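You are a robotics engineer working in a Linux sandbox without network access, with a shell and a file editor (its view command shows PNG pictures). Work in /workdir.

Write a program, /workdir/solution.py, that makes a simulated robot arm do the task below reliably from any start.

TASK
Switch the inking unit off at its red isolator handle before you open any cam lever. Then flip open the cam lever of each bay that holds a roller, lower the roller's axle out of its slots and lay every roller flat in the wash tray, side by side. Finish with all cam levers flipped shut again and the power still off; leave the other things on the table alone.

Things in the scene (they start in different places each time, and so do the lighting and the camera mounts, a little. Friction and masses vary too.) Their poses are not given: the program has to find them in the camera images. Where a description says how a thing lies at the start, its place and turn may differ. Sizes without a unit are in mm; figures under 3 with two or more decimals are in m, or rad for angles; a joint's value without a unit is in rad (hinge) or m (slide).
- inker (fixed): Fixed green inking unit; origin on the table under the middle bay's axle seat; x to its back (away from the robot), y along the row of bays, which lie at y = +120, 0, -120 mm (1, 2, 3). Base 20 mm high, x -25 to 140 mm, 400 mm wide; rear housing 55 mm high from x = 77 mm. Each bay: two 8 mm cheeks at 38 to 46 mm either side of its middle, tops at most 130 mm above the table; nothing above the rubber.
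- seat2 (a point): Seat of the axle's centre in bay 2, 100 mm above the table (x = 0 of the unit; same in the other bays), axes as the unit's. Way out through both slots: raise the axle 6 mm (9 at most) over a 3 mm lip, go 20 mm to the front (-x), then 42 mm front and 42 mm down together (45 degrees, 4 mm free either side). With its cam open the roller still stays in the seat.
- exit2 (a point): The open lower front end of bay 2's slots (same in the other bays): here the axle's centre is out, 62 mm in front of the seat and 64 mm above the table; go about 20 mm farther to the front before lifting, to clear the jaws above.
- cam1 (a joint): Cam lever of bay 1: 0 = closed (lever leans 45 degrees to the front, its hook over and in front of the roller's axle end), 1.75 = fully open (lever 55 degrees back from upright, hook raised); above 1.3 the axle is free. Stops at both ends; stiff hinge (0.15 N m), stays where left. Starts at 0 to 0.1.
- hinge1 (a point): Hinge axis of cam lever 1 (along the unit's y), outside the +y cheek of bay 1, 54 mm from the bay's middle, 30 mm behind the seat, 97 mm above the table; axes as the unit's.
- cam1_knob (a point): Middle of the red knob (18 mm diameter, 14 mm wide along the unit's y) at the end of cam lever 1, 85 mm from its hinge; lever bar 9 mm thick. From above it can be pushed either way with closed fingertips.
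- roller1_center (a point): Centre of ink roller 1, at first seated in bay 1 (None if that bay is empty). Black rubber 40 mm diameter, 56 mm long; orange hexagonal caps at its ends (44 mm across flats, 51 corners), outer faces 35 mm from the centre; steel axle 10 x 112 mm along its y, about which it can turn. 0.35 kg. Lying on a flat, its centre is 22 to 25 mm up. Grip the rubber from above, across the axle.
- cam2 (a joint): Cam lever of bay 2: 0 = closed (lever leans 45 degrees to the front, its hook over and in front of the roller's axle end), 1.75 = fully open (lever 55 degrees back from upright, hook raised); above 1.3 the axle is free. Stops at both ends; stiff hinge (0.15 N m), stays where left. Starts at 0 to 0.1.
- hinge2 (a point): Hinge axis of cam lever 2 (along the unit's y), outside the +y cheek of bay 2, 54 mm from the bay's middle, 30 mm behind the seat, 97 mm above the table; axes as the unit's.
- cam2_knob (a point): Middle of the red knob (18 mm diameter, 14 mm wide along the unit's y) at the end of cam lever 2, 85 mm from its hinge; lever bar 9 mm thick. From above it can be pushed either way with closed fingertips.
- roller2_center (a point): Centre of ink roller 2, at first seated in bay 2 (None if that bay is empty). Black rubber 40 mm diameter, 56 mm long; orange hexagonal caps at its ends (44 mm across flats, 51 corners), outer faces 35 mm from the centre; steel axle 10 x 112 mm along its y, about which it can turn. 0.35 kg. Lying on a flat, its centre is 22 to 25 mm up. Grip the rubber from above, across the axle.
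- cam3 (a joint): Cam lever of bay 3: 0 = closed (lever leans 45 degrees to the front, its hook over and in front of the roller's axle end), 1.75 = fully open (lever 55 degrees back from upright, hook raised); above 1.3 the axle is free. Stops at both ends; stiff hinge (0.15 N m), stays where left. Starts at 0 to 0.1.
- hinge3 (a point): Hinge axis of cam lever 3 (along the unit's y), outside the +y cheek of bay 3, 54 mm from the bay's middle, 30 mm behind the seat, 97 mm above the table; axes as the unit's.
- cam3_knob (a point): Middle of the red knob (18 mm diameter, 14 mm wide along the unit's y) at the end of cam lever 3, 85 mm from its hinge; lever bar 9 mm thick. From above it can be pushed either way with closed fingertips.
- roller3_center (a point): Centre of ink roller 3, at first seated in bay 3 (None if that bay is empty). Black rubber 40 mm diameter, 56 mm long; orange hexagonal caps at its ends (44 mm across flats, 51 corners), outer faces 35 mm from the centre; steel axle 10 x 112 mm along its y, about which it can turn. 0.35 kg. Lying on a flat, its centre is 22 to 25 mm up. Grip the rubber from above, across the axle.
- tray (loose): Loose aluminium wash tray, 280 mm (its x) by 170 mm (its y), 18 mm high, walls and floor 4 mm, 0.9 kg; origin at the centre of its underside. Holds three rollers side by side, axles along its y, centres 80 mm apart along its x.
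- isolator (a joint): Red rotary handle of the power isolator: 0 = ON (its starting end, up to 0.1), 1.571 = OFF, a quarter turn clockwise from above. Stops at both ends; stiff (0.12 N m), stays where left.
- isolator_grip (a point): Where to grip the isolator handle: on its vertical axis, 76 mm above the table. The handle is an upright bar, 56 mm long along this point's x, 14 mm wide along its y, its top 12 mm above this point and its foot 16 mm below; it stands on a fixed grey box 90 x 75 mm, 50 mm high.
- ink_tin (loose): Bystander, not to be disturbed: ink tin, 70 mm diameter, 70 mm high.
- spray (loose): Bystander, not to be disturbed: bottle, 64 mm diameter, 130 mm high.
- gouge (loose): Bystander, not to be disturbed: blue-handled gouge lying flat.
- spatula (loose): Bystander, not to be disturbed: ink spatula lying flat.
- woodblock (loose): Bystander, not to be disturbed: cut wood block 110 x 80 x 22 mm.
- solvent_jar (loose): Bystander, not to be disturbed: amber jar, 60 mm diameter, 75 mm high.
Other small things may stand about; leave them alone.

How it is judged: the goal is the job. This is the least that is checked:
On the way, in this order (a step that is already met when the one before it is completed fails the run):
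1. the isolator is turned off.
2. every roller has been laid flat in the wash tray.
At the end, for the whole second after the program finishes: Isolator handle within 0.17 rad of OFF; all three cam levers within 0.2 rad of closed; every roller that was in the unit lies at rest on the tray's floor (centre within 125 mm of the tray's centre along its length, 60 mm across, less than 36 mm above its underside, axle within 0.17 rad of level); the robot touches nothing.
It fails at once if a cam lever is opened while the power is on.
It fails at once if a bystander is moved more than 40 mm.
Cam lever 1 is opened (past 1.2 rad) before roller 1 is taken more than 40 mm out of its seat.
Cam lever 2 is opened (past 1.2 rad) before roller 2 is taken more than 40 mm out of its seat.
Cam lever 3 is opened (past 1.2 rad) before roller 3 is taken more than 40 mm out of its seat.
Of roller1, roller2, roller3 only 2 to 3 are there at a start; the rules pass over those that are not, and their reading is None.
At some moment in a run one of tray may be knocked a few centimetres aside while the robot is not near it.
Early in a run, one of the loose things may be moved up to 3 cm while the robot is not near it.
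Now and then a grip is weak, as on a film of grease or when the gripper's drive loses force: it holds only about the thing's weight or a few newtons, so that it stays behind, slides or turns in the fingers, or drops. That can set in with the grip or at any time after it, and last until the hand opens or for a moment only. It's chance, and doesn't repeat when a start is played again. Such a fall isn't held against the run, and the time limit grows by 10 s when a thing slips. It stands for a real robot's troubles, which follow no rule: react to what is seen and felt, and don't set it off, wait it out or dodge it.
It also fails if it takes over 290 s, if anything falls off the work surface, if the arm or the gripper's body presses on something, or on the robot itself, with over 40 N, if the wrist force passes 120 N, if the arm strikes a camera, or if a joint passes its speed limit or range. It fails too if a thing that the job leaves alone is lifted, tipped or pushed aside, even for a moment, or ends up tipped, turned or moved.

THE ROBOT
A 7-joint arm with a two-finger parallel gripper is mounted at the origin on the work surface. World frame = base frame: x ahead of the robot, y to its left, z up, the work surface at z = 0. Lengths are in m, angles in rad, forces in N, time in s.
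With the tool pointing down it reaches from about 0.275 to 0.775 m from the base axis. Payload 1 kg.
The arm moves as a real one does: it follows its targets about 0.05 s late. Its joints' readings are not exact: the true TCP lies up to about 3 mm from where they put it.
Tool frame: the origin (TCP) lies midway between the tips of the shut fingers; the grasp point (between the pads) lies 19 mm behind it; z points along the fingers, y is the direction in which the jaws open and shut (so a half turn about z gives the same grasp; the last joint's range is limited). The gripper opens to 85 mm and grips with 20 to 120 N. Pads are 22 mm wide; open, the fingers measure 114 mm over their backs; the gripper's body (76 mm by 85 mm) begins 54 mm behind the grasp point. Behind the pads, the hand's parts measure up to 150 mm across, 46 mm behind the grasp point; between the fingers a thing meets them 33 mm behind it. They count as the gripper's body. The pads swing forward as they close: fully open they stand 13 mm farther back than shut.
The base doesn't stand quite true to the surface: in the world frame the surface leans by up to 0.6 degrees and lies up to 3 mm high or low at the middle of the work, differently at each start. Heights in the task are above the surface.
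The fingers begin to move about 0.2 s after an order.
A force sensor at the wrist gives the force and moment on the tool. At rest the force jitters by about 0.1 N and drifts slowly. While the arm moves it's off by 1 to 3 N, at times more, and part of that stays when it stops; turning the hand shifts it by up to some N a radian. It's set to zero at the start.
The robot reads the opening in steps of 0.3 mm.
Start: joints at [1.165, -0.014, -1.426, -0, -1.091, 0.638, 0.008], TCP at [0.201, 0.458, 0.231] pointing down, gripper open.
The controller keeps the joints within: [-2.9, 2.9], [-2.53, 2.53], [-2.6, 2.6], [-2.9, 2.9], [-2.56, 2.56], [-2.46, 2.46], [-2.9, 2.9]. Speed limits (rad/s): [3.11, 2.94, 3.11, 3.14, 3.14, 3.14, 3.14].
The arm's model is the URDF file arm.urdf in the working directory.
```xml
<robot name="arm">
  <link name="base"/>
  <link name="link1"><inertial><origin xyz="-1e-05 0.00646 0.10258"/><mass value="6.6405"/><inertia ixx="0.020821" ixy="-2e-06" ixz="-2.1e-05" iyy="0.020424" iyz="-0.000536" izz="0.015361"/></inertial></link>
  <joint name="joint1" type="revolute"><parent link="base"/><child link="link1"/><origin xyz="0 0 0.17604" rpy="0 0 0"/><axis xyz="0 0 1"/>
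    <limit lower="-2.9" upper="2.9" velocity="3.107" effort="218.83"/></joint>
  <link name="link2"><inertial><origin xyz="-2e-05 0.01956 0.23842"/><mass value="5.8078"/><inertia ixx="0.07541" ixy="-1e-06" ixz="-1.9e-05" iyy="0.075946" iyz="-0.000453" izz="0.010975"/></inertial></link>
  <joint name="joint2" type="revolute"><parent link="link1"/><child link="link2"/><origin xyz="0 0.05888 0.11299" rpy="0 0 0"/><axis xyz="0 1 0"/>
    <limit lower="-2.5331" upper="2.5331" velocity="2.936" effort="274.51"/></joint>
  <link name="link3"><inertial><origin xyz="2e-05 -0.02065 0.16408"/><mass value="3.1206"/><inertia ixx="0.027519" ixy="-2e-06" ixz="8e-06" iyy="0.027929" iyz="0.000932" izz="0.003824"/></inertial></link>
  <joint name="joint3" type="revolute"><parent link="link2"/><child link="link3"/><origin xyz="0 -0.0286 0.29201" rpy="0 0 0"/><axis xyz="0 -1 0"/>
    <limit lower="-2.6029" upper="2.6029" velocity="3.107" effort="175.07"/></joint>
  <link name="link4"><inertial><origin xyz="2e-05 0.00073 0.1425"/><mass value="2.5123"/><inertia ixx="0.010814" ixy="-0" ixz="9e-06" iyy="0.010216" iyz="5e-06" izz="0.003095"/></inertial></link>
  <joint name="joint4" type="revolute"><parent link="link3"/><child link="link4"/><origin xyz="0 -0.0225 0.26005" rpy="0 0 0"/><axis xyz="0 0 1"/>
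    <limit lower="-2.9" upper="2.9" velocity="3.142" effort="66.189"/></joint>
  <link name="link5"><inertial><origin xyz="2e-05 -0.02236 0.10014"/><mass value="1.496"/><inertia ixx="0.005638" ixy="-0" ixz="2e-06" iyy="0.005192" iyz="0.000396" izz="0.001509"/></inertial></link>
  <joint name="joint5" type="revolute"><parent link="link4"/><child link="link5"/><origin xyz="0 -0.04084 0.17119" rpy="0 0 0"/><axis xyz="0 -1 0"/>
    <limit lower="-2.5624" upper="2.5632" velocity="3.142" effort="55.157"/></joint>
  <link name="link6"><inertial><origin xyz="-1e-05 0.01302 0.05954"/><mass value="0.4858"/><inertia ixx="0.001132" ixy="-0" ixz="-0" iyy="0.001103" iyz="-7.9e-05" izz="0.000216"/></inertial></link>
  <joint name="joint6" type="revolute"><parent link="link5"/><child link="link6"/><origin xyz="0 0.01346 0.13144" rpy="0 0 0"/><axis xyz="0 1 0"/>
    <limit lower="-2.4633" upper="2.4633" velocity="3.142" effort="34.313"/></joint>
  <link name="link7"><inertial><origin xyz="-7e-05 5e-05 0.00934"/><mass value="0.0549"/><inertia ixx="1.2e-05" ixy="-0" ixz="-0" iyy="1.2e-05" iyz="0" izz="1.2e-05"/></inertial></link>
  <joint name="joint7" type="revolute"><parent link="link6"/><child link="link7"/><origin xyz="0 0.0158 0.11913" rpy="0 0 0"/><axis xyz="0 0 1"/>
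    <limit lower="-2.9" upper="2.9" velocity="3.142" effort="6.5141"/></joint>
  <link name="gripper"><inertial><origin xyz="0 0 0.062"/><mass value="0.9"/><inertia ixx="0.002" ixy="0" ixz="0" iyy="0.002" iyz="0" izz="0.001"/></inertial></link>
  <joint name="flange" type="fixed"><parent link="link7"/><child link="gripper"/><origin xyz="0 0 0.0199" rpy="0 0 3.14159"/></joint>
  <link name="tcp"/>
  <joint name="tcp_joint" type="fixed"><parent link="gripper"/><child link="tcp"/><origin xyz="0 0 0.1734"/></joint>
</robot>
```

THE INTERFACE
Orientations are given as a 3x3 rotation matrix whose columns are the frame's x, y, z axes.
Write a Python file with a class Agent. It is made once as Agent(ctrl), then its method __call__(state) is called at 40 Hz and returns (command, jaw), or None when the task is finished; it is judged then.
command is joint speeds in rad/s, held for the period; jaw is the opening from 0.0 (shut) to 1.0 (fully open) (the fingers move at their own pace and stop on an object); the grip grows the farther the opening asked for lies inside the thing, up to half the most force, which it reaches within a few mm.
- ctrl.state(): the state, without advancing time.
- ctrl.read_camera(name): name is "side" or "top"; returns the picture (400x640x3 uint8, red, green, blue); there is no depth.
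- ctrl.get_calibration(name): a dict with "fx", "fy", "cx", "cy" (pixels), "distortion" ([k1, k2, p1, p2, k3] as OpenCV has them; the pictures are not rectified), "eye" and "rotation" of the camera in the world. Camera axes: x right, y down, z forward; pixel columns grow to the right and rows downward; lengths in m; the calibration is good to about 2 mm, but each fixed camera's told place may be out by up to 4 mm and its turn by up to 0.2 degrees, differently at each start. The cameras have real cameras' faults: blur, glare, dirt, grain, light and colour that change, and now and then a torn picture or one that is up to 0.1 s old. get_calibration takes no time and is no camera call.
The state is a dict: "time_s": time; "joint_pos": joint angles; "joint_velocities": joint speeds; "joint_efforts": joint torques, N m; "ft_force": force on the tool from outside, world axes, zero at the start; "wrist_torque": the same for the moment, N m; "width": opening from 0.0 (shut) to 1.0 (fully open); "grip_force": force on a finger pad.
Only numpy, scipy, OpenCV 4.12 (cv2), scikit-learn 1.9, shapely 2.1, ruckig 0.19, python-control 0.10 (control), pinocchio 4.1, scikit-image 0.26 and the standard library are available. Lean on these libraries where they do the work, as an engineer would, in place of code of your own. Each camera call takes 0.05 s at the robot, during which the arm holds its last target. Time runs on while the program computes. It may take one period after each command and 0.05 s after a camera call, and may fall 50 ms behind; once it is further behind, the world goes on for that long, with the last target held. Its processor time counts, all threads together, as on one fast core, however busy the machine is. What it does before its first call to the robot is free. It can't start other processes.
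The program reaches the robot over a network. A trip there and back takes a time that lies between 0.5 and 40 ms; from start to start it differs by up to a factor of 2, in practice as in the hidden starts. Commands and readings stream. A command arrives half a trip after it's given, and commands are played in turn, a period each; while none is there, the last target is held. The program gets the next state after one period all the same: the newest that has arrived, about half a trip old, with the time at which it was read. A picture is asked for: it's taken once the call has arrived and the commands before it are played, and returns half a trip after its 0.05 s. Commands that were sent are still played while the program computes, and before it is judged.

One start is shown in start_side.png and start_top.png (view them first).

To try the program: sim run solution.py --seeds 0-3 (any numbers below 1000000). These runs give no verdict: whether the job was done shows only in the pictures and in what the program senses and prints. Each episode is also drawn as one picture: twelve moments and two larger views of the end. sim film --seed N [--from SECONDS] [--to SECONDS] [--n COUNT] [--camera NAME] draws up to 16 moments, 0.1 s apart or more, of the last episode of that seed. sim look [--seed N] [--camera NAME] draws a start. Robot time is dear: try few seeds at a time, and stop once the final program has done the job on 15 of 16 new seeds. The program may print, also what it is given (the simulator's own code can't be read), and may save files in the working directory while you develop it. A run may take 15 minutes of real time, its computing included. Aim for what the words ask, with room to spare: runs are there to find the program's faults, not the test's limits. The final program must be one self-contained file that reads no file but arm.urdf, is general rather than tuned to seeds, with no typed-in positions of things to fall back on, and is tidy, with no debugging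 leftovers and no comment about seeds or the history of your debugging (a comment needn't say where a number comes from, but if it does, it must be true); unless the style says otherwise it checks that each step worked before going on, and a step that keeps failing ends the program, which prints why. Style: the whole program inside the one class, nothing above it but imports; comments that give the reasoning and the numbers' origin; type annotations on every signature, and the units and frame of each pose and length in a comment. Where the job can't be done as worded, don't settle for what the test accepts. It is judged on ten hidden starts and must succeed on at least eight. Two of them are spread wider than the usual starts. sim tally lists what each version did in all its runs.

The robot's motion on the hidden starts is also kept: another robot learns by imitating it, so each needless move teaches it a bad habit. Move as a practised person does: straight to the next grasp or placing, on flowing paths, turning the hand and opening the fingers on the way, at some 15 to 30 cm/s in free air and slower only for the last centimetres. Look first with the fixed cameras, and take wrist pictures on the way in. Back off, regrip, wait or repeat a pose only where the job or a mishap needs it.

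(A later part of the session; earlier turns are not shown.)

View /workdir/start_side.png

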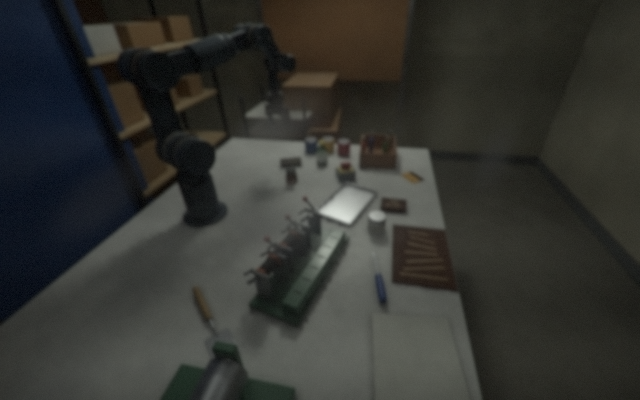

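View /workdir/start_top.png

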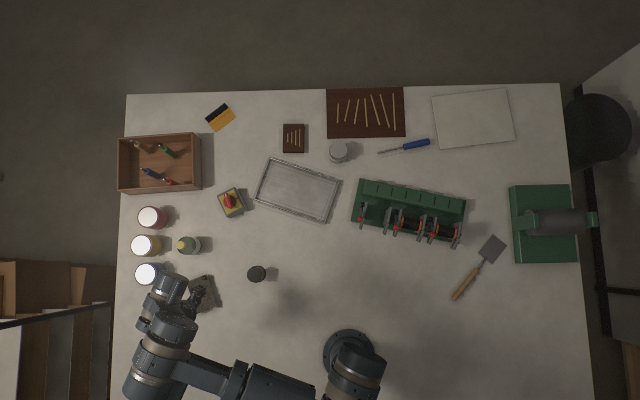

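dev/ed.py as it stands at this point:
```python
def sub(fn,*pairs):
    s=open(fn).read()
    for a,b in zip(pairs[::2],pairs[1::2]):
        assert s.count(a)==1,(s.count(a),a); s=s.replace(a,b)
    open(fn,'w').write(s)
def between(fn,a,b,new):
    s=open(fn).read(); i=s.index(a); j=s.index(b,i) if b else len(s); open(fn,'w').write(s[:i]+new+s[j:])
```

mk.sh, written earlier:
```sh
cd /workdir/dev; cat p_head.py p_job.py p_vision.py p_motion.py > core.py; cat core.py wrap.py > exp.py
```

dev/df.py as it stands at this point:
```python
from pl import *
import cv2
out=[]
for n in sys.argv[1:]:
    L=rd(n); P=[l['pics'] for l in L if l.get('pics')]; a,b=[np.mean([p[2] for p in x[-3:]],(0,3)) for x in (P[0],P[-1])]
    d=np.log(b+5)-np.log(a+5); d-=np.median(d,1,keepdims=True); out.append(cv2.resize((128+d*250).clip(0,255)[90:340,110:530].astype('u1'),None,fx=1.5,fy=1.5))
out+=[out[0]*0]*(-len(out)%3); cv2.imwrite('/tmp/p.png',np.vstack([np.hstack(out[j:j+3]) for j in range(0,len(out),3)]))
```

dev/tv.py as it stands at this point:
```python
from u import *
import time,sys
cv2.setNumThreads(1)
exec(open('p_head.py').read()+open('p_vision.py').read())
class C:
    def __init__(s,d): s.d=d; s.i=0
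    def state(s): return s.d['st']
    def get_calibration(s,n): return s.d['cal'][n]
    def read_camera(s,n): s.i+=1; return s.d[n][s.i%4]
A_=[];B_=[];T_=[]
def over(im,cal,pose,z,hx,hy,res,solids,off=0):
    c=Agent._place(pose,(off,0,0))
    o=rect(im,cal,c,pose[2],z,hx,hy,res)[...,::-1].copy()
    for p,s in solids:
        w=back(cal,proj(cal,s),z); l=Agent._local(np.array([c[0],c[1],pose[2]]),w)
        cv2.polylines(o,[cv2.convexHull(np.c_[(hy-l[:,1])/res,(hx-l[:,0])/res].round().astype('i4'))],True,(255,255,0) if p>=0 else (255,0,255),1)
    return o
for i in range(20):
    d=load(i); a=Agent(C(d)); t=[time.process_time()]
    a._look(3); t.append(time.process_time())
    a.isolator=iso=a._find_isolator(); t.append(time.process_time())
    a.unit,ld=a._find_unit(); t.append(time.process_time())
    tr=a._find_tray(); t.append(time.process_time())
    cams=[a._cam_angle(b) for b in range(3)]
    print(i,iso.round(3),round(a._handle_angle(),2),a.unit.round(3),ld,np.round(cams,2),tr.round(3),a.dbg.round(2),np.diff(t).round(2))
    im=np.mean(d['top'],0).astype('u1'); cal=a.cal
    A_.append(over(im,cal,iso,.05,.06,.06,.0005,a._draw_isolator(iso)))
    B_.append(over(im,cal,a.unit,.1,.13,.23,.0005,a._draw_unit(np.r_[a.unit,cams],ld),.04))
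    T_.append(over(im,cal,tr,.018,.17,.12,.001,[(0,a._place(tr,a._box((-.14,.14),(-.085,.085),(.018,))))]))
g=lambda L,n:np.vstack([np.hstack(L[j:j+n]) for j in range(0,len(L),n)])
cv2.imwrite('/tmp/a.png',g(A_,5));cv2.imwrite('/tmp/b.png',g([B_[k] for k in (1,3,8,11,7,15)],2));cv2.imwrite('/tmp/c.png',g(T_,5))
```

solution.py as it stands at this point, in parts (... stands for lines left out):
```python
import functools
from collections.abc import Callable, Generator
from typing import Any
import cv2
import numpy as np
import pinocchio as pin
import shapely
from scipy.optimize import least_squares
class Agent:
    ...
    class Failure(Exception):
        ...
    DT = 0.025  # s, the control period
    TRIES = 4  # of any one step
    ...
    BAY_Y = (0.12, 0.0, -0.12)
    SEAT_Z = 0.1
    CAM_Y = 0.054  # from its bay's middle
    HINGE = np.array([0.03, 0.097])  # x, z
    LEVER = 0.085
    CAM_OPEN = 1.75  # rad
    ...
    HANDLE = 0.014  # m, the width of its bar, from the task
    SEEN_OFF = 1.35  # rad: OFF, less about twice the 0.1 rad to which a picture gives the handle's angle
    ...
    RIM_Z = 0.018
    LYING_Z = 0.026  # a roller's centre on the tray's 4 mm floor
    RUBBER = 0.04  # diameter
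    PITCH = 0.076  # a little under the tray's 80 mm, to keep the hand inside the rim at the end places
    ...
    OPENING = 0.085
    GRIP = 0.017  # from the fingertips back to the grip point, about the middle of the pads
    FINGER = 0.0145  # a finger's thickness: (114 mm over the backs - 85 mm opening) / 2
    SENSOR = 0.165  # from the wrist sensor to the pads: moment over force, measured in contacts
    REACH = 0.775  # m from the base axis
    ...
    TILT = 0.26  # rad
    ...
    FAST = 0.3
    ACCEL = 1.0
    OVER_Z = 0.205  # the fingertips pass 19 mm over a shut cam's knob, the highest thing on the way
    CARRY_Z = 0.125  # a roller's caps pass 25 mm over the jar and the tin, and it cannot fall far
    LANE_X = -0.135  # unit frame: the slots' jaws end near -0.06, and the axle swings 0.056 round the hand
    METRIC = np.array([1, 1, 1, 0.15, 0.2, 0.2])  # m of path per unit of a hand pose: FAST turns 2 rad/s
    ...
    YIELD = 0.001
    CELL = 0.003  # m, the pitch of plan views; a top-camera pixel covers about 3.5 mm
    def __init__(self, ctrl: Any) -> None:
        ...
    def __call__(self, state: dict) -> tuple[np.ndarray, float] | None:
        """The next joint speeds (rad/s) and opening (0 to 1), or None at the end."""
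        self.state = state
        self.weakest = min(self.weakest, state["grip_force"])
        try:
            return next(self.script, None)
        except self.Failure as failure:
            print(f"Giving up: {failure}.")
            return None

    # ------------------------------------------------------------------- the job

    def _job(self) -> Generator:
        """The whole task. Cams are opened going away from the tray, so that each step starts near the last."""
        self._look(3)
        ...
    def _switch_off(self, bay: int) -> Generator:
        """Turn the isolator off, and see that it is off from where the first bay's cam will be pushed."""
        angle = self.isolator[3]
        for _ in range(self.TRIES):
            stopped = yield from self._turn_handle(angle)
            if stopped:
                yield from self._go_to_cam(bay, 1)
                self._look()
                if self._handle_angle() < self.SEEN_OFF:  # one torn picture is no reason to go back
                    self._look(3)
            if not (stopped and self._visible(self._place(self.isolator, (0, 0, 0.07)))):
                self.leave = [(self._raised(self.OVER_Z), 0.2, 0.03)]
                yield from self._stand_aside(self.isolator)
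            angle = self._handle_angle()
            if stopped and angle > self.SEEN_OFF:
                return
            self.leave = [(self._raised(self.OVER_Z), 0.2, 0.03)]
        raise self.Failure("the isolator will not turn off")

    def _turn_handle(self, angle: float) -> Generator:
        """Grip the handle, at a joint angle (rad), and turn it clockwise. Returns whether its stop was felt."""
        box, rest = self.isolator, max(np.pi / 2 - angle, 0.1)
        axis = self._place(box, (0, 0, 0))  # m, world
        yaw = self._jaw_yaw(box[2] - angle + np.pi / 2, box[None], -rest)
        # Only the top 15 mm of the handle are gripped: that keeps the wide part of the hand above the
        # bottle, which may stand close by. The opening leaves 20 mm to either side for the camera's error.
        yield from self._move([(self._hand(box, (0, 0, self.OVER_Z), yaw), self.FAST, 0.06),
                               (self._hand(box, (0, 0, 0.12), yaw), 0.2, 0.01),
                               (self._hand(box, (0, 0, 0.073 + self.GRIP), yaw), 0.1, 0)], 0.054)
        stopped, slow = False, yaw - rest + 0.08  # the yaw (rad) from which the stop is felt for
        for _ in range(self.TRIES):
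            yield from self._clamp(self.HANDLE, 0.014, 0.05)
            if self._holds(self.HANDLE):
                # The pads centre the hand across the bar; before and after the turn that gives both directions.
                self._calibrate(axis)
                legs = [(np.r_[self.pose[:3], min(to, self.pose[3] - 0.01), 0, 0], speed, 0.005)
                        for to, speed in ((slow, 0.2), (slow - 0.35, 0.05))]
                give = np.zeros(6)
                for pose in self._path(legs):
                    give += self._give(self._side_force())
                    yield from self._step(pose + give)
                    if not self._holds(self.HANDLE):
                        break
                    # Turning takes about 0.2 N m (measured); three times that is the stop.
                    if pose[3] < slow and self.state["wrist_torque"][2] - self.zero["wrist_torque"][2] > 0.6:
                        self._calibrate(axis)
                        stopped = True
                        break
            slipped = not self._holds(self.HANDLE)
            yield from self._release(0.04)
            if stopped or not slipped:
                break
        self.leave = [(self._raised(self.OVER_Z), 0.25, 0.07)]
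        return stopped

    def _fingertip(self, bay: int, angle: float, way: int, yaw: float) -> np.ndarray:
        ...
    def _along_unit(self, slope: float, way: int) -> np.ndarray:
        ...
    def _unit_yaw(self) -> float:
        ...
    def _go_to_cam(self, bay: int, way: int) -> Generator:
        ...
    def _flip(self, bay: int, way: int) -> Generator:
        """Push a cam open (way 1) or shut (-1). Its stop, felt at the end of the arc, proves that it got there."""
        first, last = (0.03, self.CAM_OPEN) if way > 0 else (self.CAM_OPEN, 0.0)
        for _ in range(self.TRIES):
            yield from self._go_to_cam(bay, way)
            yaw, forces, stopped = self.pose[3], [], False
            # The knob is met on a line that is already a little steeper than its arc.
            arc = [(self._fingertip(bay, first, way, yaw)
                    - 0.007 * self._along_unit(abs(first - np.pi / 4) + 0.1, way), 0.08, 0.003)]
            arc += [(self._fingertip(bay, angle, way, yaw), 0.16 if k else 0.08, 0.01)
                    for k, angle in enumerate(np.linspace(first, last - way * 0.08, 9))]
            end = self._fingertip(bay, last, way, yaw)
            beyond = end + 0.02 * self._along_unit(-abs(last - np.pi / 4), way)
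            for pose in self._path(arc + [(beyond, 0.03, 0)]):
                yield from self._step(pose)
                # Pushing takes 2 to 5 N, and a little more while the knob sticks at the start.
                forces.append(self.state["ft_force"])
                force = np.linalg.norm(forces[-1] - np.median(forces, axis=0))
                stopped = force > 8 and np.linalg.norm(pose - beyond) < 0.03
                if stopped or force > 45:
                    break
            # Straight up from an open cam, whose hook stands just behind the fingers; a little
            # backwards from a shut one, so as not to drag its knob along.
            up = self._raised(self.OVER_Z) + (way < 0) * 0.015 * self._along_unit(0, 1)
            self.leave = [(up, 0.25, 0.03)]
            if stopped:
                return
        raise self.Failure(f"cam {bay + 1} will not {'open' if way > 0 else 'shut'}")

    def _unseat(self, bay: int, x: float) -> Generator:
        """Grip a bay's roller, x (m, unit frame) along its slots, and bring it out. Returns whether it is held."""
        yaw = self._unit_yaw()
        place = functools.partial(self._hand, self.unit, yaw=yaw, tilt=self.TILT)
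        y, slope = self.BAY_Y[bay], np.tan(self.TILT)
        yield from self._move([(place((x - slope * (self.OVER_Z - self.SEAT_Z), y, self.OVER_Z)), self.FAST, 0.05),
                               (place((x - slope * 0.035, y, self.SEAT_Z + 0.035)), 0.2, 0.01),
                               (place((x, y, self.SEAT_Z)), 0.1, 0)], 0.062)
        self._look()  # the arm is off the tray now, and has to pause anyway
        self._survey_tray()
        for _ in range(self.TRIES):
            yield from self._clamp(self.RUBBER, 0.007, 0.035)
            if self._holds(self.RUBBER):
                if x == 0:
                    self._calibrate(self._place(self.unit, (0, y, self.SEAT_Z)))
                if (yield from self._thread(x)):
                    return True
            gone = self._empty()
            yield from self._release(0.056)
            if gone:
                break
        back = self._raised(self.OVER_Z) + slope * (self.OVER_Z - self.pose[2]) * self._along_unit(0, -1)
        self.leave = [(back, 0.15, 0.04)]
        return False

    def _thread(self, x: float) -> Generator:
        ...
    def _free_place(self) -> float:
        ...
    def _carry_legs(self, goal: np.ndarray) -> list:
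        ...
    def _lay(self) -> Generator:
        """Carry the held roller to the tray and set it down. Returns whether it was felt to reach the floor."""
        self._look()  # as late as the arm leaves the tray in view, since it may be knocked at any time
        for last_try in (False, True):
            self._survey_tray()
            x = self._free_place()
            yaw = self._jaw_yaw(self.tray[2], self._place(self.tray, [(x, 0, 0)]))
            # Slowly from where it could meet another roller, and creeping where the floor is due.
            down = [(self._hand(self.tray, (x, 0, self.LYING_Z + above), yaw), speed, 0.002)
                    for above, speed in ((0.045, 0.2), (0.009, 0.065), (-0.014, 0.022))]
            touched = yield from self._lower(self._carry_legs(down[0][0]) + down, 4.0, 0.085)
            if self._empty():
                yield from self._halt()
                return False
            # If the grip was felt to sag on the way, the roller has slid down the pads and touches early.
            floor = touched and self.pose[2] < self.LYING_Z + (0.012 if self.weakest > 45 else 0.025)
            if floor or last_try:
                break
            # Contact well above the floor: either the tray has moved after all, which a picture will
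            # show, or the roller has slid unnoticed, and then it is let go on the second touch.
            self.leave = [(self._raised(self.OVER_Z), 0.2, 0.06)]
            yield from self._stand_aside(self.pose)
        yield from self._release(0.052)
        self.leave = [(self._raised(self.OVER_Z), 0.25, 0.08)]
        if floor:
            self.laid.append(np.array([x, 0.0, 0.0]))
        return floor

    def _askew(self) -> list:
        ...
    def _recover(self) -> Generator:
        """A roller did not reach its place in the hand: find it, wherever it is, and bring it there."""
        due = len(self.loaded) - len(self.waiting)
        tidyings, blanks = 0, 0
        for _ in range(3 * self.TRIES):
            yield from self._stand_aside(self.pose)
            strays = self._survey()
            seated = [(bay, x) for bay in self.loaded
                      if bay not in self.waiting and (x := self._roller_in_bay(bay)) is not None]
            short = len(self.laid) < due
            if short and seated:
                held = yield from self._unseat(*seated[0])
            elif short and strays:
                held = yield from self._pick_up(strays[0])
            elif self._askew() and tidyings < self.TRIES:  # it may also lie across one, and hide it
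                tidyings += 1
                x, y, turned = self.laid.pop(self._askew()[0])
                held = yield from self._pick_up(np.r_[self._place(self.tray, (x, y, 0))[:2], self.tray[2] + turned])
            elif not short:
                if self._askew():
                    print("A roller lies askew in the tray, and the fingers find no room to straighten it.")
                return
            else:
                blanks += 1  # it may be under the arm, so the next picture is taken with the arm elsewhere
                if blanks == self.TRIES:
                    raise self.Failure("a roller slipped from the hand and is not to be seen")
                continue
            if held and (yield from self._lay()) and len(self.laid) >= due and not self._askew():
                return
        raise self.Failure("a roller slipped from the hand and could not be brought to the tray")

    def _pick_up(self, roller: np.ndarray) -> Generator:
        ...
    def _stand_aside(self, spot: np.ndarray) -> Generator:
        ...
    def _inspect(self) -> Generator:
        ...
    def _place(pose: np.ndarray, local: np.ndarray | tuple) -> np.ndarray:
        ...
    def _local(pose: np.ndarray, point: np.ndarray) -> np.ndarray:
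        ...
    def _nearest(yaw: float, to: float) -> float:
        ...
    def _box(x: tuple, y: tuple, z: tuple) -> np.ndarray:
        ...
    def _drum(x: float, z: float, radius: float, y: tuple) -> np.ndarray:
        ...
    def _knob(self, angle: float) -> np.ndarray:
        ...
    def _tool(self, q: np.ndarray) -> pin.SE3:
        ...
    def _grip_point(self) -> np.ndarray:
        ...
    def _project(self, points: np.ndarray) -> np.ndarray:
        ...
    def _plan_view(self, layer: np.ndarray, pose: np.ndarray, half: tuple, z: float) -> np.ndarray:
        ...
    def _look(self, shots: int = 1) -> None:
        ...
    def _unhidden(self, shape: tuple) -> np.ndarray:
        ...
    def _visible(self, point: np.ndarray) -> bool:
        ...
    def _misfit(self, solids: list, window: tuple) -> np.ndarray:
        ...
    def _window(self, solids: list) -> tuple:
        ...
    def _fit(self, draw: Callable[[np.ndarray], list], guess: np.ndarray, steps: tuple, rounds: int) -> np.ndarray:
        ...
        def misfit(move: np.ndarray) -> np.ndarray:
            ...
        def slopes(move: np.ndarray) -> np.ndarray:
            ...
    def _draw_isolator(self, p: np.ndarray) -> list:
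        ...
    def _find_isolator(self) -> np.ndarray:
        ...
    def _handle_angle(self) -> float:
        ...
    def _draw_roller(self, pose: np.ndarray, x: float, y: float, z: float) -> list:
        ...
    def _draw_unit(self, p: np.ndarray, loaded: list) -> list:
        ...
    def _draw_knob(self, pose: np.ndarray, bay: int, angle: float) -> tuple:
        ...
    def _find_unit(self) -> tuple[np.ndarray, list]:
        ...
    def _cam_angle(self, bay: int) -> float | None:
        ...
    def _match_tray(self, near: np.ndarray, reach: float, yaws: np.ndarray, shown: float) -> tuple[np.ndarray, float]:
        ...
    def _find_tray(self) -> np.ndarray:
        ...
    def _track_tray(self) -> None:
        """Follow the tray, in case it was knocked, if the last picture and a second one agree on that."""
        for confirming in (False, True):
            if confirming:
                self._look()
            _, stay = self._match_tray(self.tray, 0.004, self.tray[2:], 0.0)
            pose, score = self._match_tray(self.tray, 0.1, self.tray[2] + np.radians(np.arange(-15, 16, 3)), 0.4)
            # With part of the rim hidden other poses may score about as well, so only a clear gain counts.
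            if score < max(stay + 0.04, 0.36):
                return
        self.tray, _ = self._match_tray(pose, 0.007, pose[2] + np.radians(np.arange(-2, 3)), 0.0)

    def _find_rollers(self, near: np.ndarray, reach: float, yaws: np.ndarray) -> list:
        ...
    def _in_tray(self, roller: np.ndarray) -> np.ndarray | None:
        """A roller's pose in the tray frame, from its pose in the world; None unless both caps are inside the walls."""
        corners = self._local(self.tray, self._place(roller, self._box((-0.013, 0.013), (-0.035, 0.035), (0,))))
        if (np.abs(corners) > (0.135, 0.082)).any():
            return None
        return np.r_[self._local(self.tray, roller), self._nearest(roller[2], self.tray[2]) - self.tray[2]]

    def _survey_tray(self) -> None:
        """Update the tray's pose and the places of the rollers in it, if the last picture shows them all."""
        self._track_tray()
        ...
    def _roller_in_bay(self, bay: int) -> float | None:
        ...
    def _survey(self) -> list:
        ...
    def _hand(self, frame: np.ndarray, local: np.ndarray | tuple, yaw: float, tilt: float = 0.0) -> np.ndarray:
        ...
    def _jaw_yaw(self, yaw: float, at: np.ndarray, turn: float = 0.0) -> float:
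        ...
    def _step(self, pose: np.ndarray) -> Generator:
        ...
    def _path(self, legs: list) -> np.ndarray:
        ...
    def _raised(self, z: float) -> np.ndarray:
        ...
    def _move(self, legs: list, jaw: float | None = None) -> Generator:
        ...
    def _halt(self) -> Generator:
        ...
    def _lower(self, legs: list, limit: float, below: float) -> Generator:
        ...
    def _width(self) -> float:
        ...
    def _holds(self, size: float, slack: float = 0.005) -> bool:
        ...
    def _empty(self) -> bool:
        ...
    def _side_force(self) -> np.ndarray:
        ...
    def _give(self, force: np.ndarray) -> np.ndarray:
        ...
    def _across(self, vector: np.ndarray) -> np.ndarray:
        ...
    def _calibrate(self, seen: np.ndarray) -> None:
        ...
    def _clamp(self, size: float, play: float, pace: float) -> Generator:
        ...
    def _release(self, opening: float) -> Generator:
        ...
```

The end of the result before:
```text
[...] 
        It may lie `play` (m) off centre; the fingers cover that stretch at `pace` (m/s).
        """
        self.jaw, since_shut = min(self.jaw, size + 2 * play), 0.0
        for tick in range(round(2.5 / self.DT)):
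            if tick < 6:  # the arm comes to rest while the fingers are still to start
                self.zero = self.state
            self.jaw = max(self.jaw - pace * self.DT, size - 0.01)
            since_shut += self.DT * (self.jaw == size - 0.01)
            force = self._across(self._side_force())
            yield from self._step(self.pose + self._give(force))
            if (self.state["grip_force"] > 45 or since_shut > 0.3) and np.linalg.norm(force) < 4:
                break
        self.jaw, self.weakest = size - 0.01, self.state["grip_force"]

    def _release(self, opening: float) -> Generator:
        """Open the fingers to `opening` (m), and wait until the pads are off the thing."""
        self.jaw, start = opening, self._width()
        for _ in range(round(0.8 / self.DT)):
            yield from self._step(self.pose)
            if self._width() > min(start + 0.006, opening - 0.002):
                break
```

```bash
cd /workdir; cp dev/core.py solution.py; for s in 101 102 103 104; do sim run solution.py --seeds $s > /tmp/f$s.txt & done; wait; cat /tmp/f10[1-4].txt | grep -v -E "printed|^1 run"
cat > dev/ends.py <<'E'
import sys,re,cv2,numpy as np
out=[]
for s in sys.argv[1:]:
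    f=re.search(r'picture: (\S+)',open(f'/tmp/f{s}.txt').read())[1]; im=cv2.imread(f)[675:]
    a=cv2.resize(im[90:340,50:520],None,fx=1.4,fy=1.4,interpolation=cv2.INTER_CUBIC); b=cv2.resize(im[170:370,800:1000],(350,350),interpolation=cv2.INTER_CUBIC)
    o=np.hstack([a,b]); cv2.putText(o,s,(5,20),0,.7,(0,255,255),2); out.append(o)
out+=[out[0]*0]*(len(out)%2); cv2.imwrite('/tmp/p.png',np.vstack([np.hstack(out[j:j+2]) for j in range(0,len(out),2)]))
E
python dev/ends.py 101 102 103 104
```

View /tmp/p.png

```text
seed 101: ran (39.19 s, 0.33 s of it while the program computed)
  peaks (forces smoothed over 0.04 s; joint_speed as a share of its limit): {'wrist_N': 19.24, 'joint_speed': 0.41}
    Done: power off, 2 rollers in the tray, cams shut.
seed 101 drawn, picture: /workdir/pics/film_40_101.png
seed 102: ran (52.82 s, 0.14 s of it while the program computed)
  peaks (forces smoothed over 0.04 s; joint_speed as a share of its limit): {'wrist_N': 29.52, 'joint_speed': 0.43}
    Done: power off, 3 rollers in the tray, cams shut.
seed 102 drawn, picture: /workdir/pics/film_39_102.png
seed 103: ran (41.23 s, 0.28 s of it while the program computed)
  peaks (forces smoothed over 0.04 s; joint_speed as a share of its limit): {'wrist_N': 29.77, 'joint_speed': 0.41}
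    Done: power off, 2 rollers in the tray, cams shut.
seed 103 drawn, picture: /workdir/pics/film_37_103.png
seed 104: ran (40.48 s, 0.3 s of it while the program computed)
  peaks (forces smoothed over 0.04 s; joint_speed as a share of its limit): {'wrist_N': 22.99, 'joint_speed': 0.53}
    Done: power off, 2 rollers in the tray, cams shut.
seed 104 drawn, picture: /workdir/pics/film_38_104.png
```

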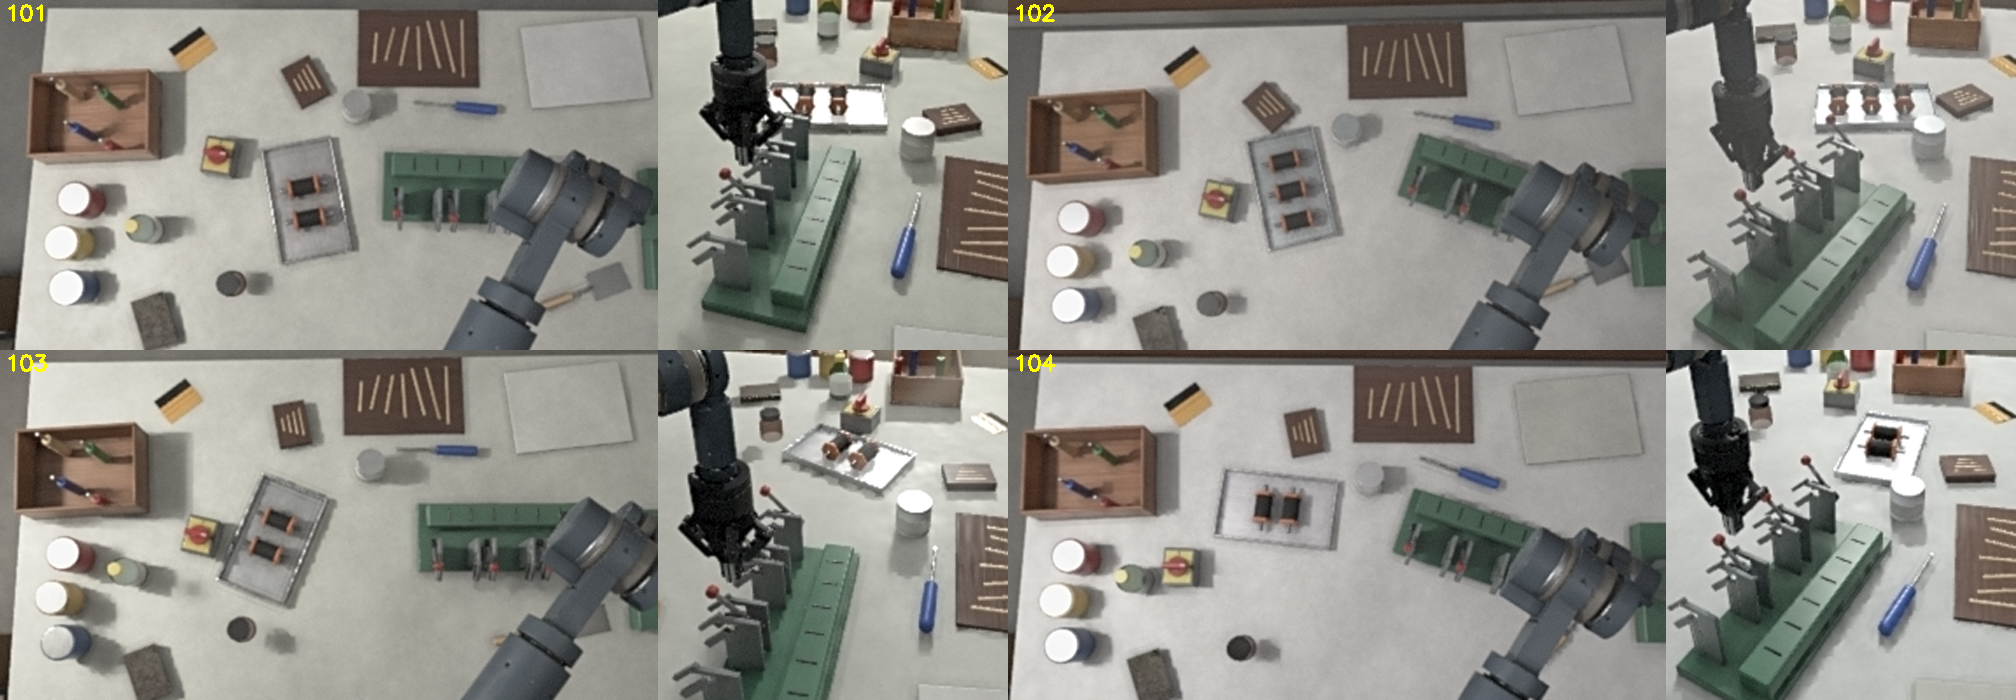

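```bash
cd /workdir/dev; python - <<'E'
from ed import *
sub('p_head.py',"            return None\n\n","""            return None

    def _report(self, mishap: str) -> None:
        \"\"\"Tell the operator of a mishap that the program is dealing with.\"\"\"
        print(f"At {self.state['time_s']:.1f} s: {mishap}.")

""")
sub('p_job.py',"            if stopped or not slipped:\n                break\n","            if stopped or not slipped:\n                break\n            self._report(\"the grip on the isolator gave way\")\n",
"            if stopped:\n                return\n        raise self.Failure(f\"cam","            if stopped:\n                return\n            self._report(f\"the stop of cam {bay + 1} was not felt\")\n        raise self.Failure(f\"cam",
"            gone = self._empty()\n","            self._report(f\"roller {bay + 1} stuck, or the grip on it gave way\")\n            gone = self._empty()\n",
"            # If the grip was felt to sag on the way, the roller has slid down the pads and touches early.\n            floor = touched and self.pose[2] < self.LYING_Z + (0.012 if self.weakest > 45 else 0.025)\n",
"            sagged = self.weakest < 45  # then the roller has slid down the pads, and touches early\n            if sagged:\n                self._report(\"the grip sagged on the way to the tray\")\n            floor = touched and self.pose[2] < self.LYING_Z + (0.025 if sagged else 0.012)\n",
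"            self.leave = [(self._raised(self.OVER_Z), 0.2, 0.06)]\n","            self._report(\"the tray's floor was not felt where it should be\")\n            self.leave = [(self._raised(self.OVER_Z), 0.2, 0.06)]\n",
"        due = len(self.loaded) - len(self.waiting)\n        tidyings","        self._report(\"a roller is not known to be in the tray, so it is looked for\")\n        due = len(self.loaded) - len(self.waiting)\n        tidyings",
'print("A roller lies askew in the tray, and the fingers find no room to straighten it.")','self._report("a roller lies askew in the tray, and could not be straightened")')
sub('p_vision.py',"        self.tray, _ = self._match_tray(pose, 0.007","        self._report(f\"the tray has moved by {1000 * np.hypot(*(pose - self.tray)[:2]):.0f} mm\")\n        self.tray, _ = self._match_tray(pose, 0.007")
E
sh mk.sh; awk 'length>120{print FNR}' core.py; python -m pyflakes core.py; cd ..; cp dev/core.py solution.py; sim film --seed 104 --from 0 --to 7.5 --n 6 --camera top; for s in 201 202 203 204; do sim run solution.py --seeds $s > /tmp/f$s.txt & done; wait;  for s in 205 206 207 208; do sim run solution.py --seeds $s > /tmp/f$s.txt & done; wait; cat /tmp/f20[1-8].txt | grep -v -E "printed|^1 run|drawn"; python dev/ends.py 20{1..8}; ls -t pics/part*
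```

View /tmp/p.png

```text
picture: /workdir/pics/part_1_104.png
seed 201: ran (50.73 s, 0.23 s of it while the program computed)
  peaks (forces smoothed over 0.04 s; joint_speed as a share of its limit): {'wrist_N': 23.9, 'joint_speed': 0.42}
    At 49.2 s: the tray has moved by 11 mm.
    Done: power off, 3 rollers in the tray, cams shut.
seed 202: ran (51.03 s, 0.23 s of it while the program computed)
  peaks (forces smoothed over 0.04 s; joint_speed as a share of its limit): {'wrist_N': 21.96, 'joint_speed': 0.41}
    At 25.8 s: the tray has moved by 31 mm.
    Done: power off, 3 rollers in the tray, cams shut.
seed 203: ran (50.11 s, 0.17 s of it while the program computed)
  peaks (forces smoothed over 0.04 s; joint_speed as a share of its limit): {'wrist_N': 30.46, 'joint_speed': 0.41}
    At 27.4 s: the tray has moved by 35 mm.
    Done: power off, 3 rollers in the tray, cams shut.
seed 204: ran (36.45 s, 0.18 s of it while the program computed)
  peaks (forces smoothed over 0.04 s; joint_speed as a share of its limit): {'wrist_N': 17.38, 'joint_speed': 0.41}
    Done: power off, 2 rollers in the tray, cams shut.
seed 205: ran (56.04 s, 0.17 s of it while the program computed)
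  peaks (forces smoothed over 0.04 s; joint_speed as a share of its limit): {'wrist_N': 28.52, 'joint_speed': 0.5}
    At 54.5 s: the tray has moved by 9 mm.
    Done: power off, 3 rollers in the tray, cams shut.
seed 206: ran (51.68 s, 0.27 s of it while the program computed)
  peaks (forces smoothed over 0.04 s; joint_speed as a share of its limit): {'wrist_N': 21.53, 'joint_speed': 0.45}
    At 23.2 s: the grip sagged on the way to the tray.
    Done: power off, 3 rollers in the tray, cams shut.
seed 207: ran (38.39 s, 0.22 s of it while the program computed)
  peaks (forces smoothed over 0.04 s; joint_speed as a share of its limit): {'wrist_N': 24.61, 'joint_speed': 0.41}
    At 14.6 s: the tray has moved by 60 mm.
    Done: power off, 2 rollers in the tray, cams shut.
seed 208: ran (36.31 s, 0.26 s of it while the program computed)
  peaks (forces smoothed over 0.04 s; joint_speed as a share of its limit): {'wrist_N': 19.64, 'joint_speed': 0.41}
    Done: power off, 2 rollers in the tray, cams shut.
pics/part_1_104.png
pics/part_0_1.png
```

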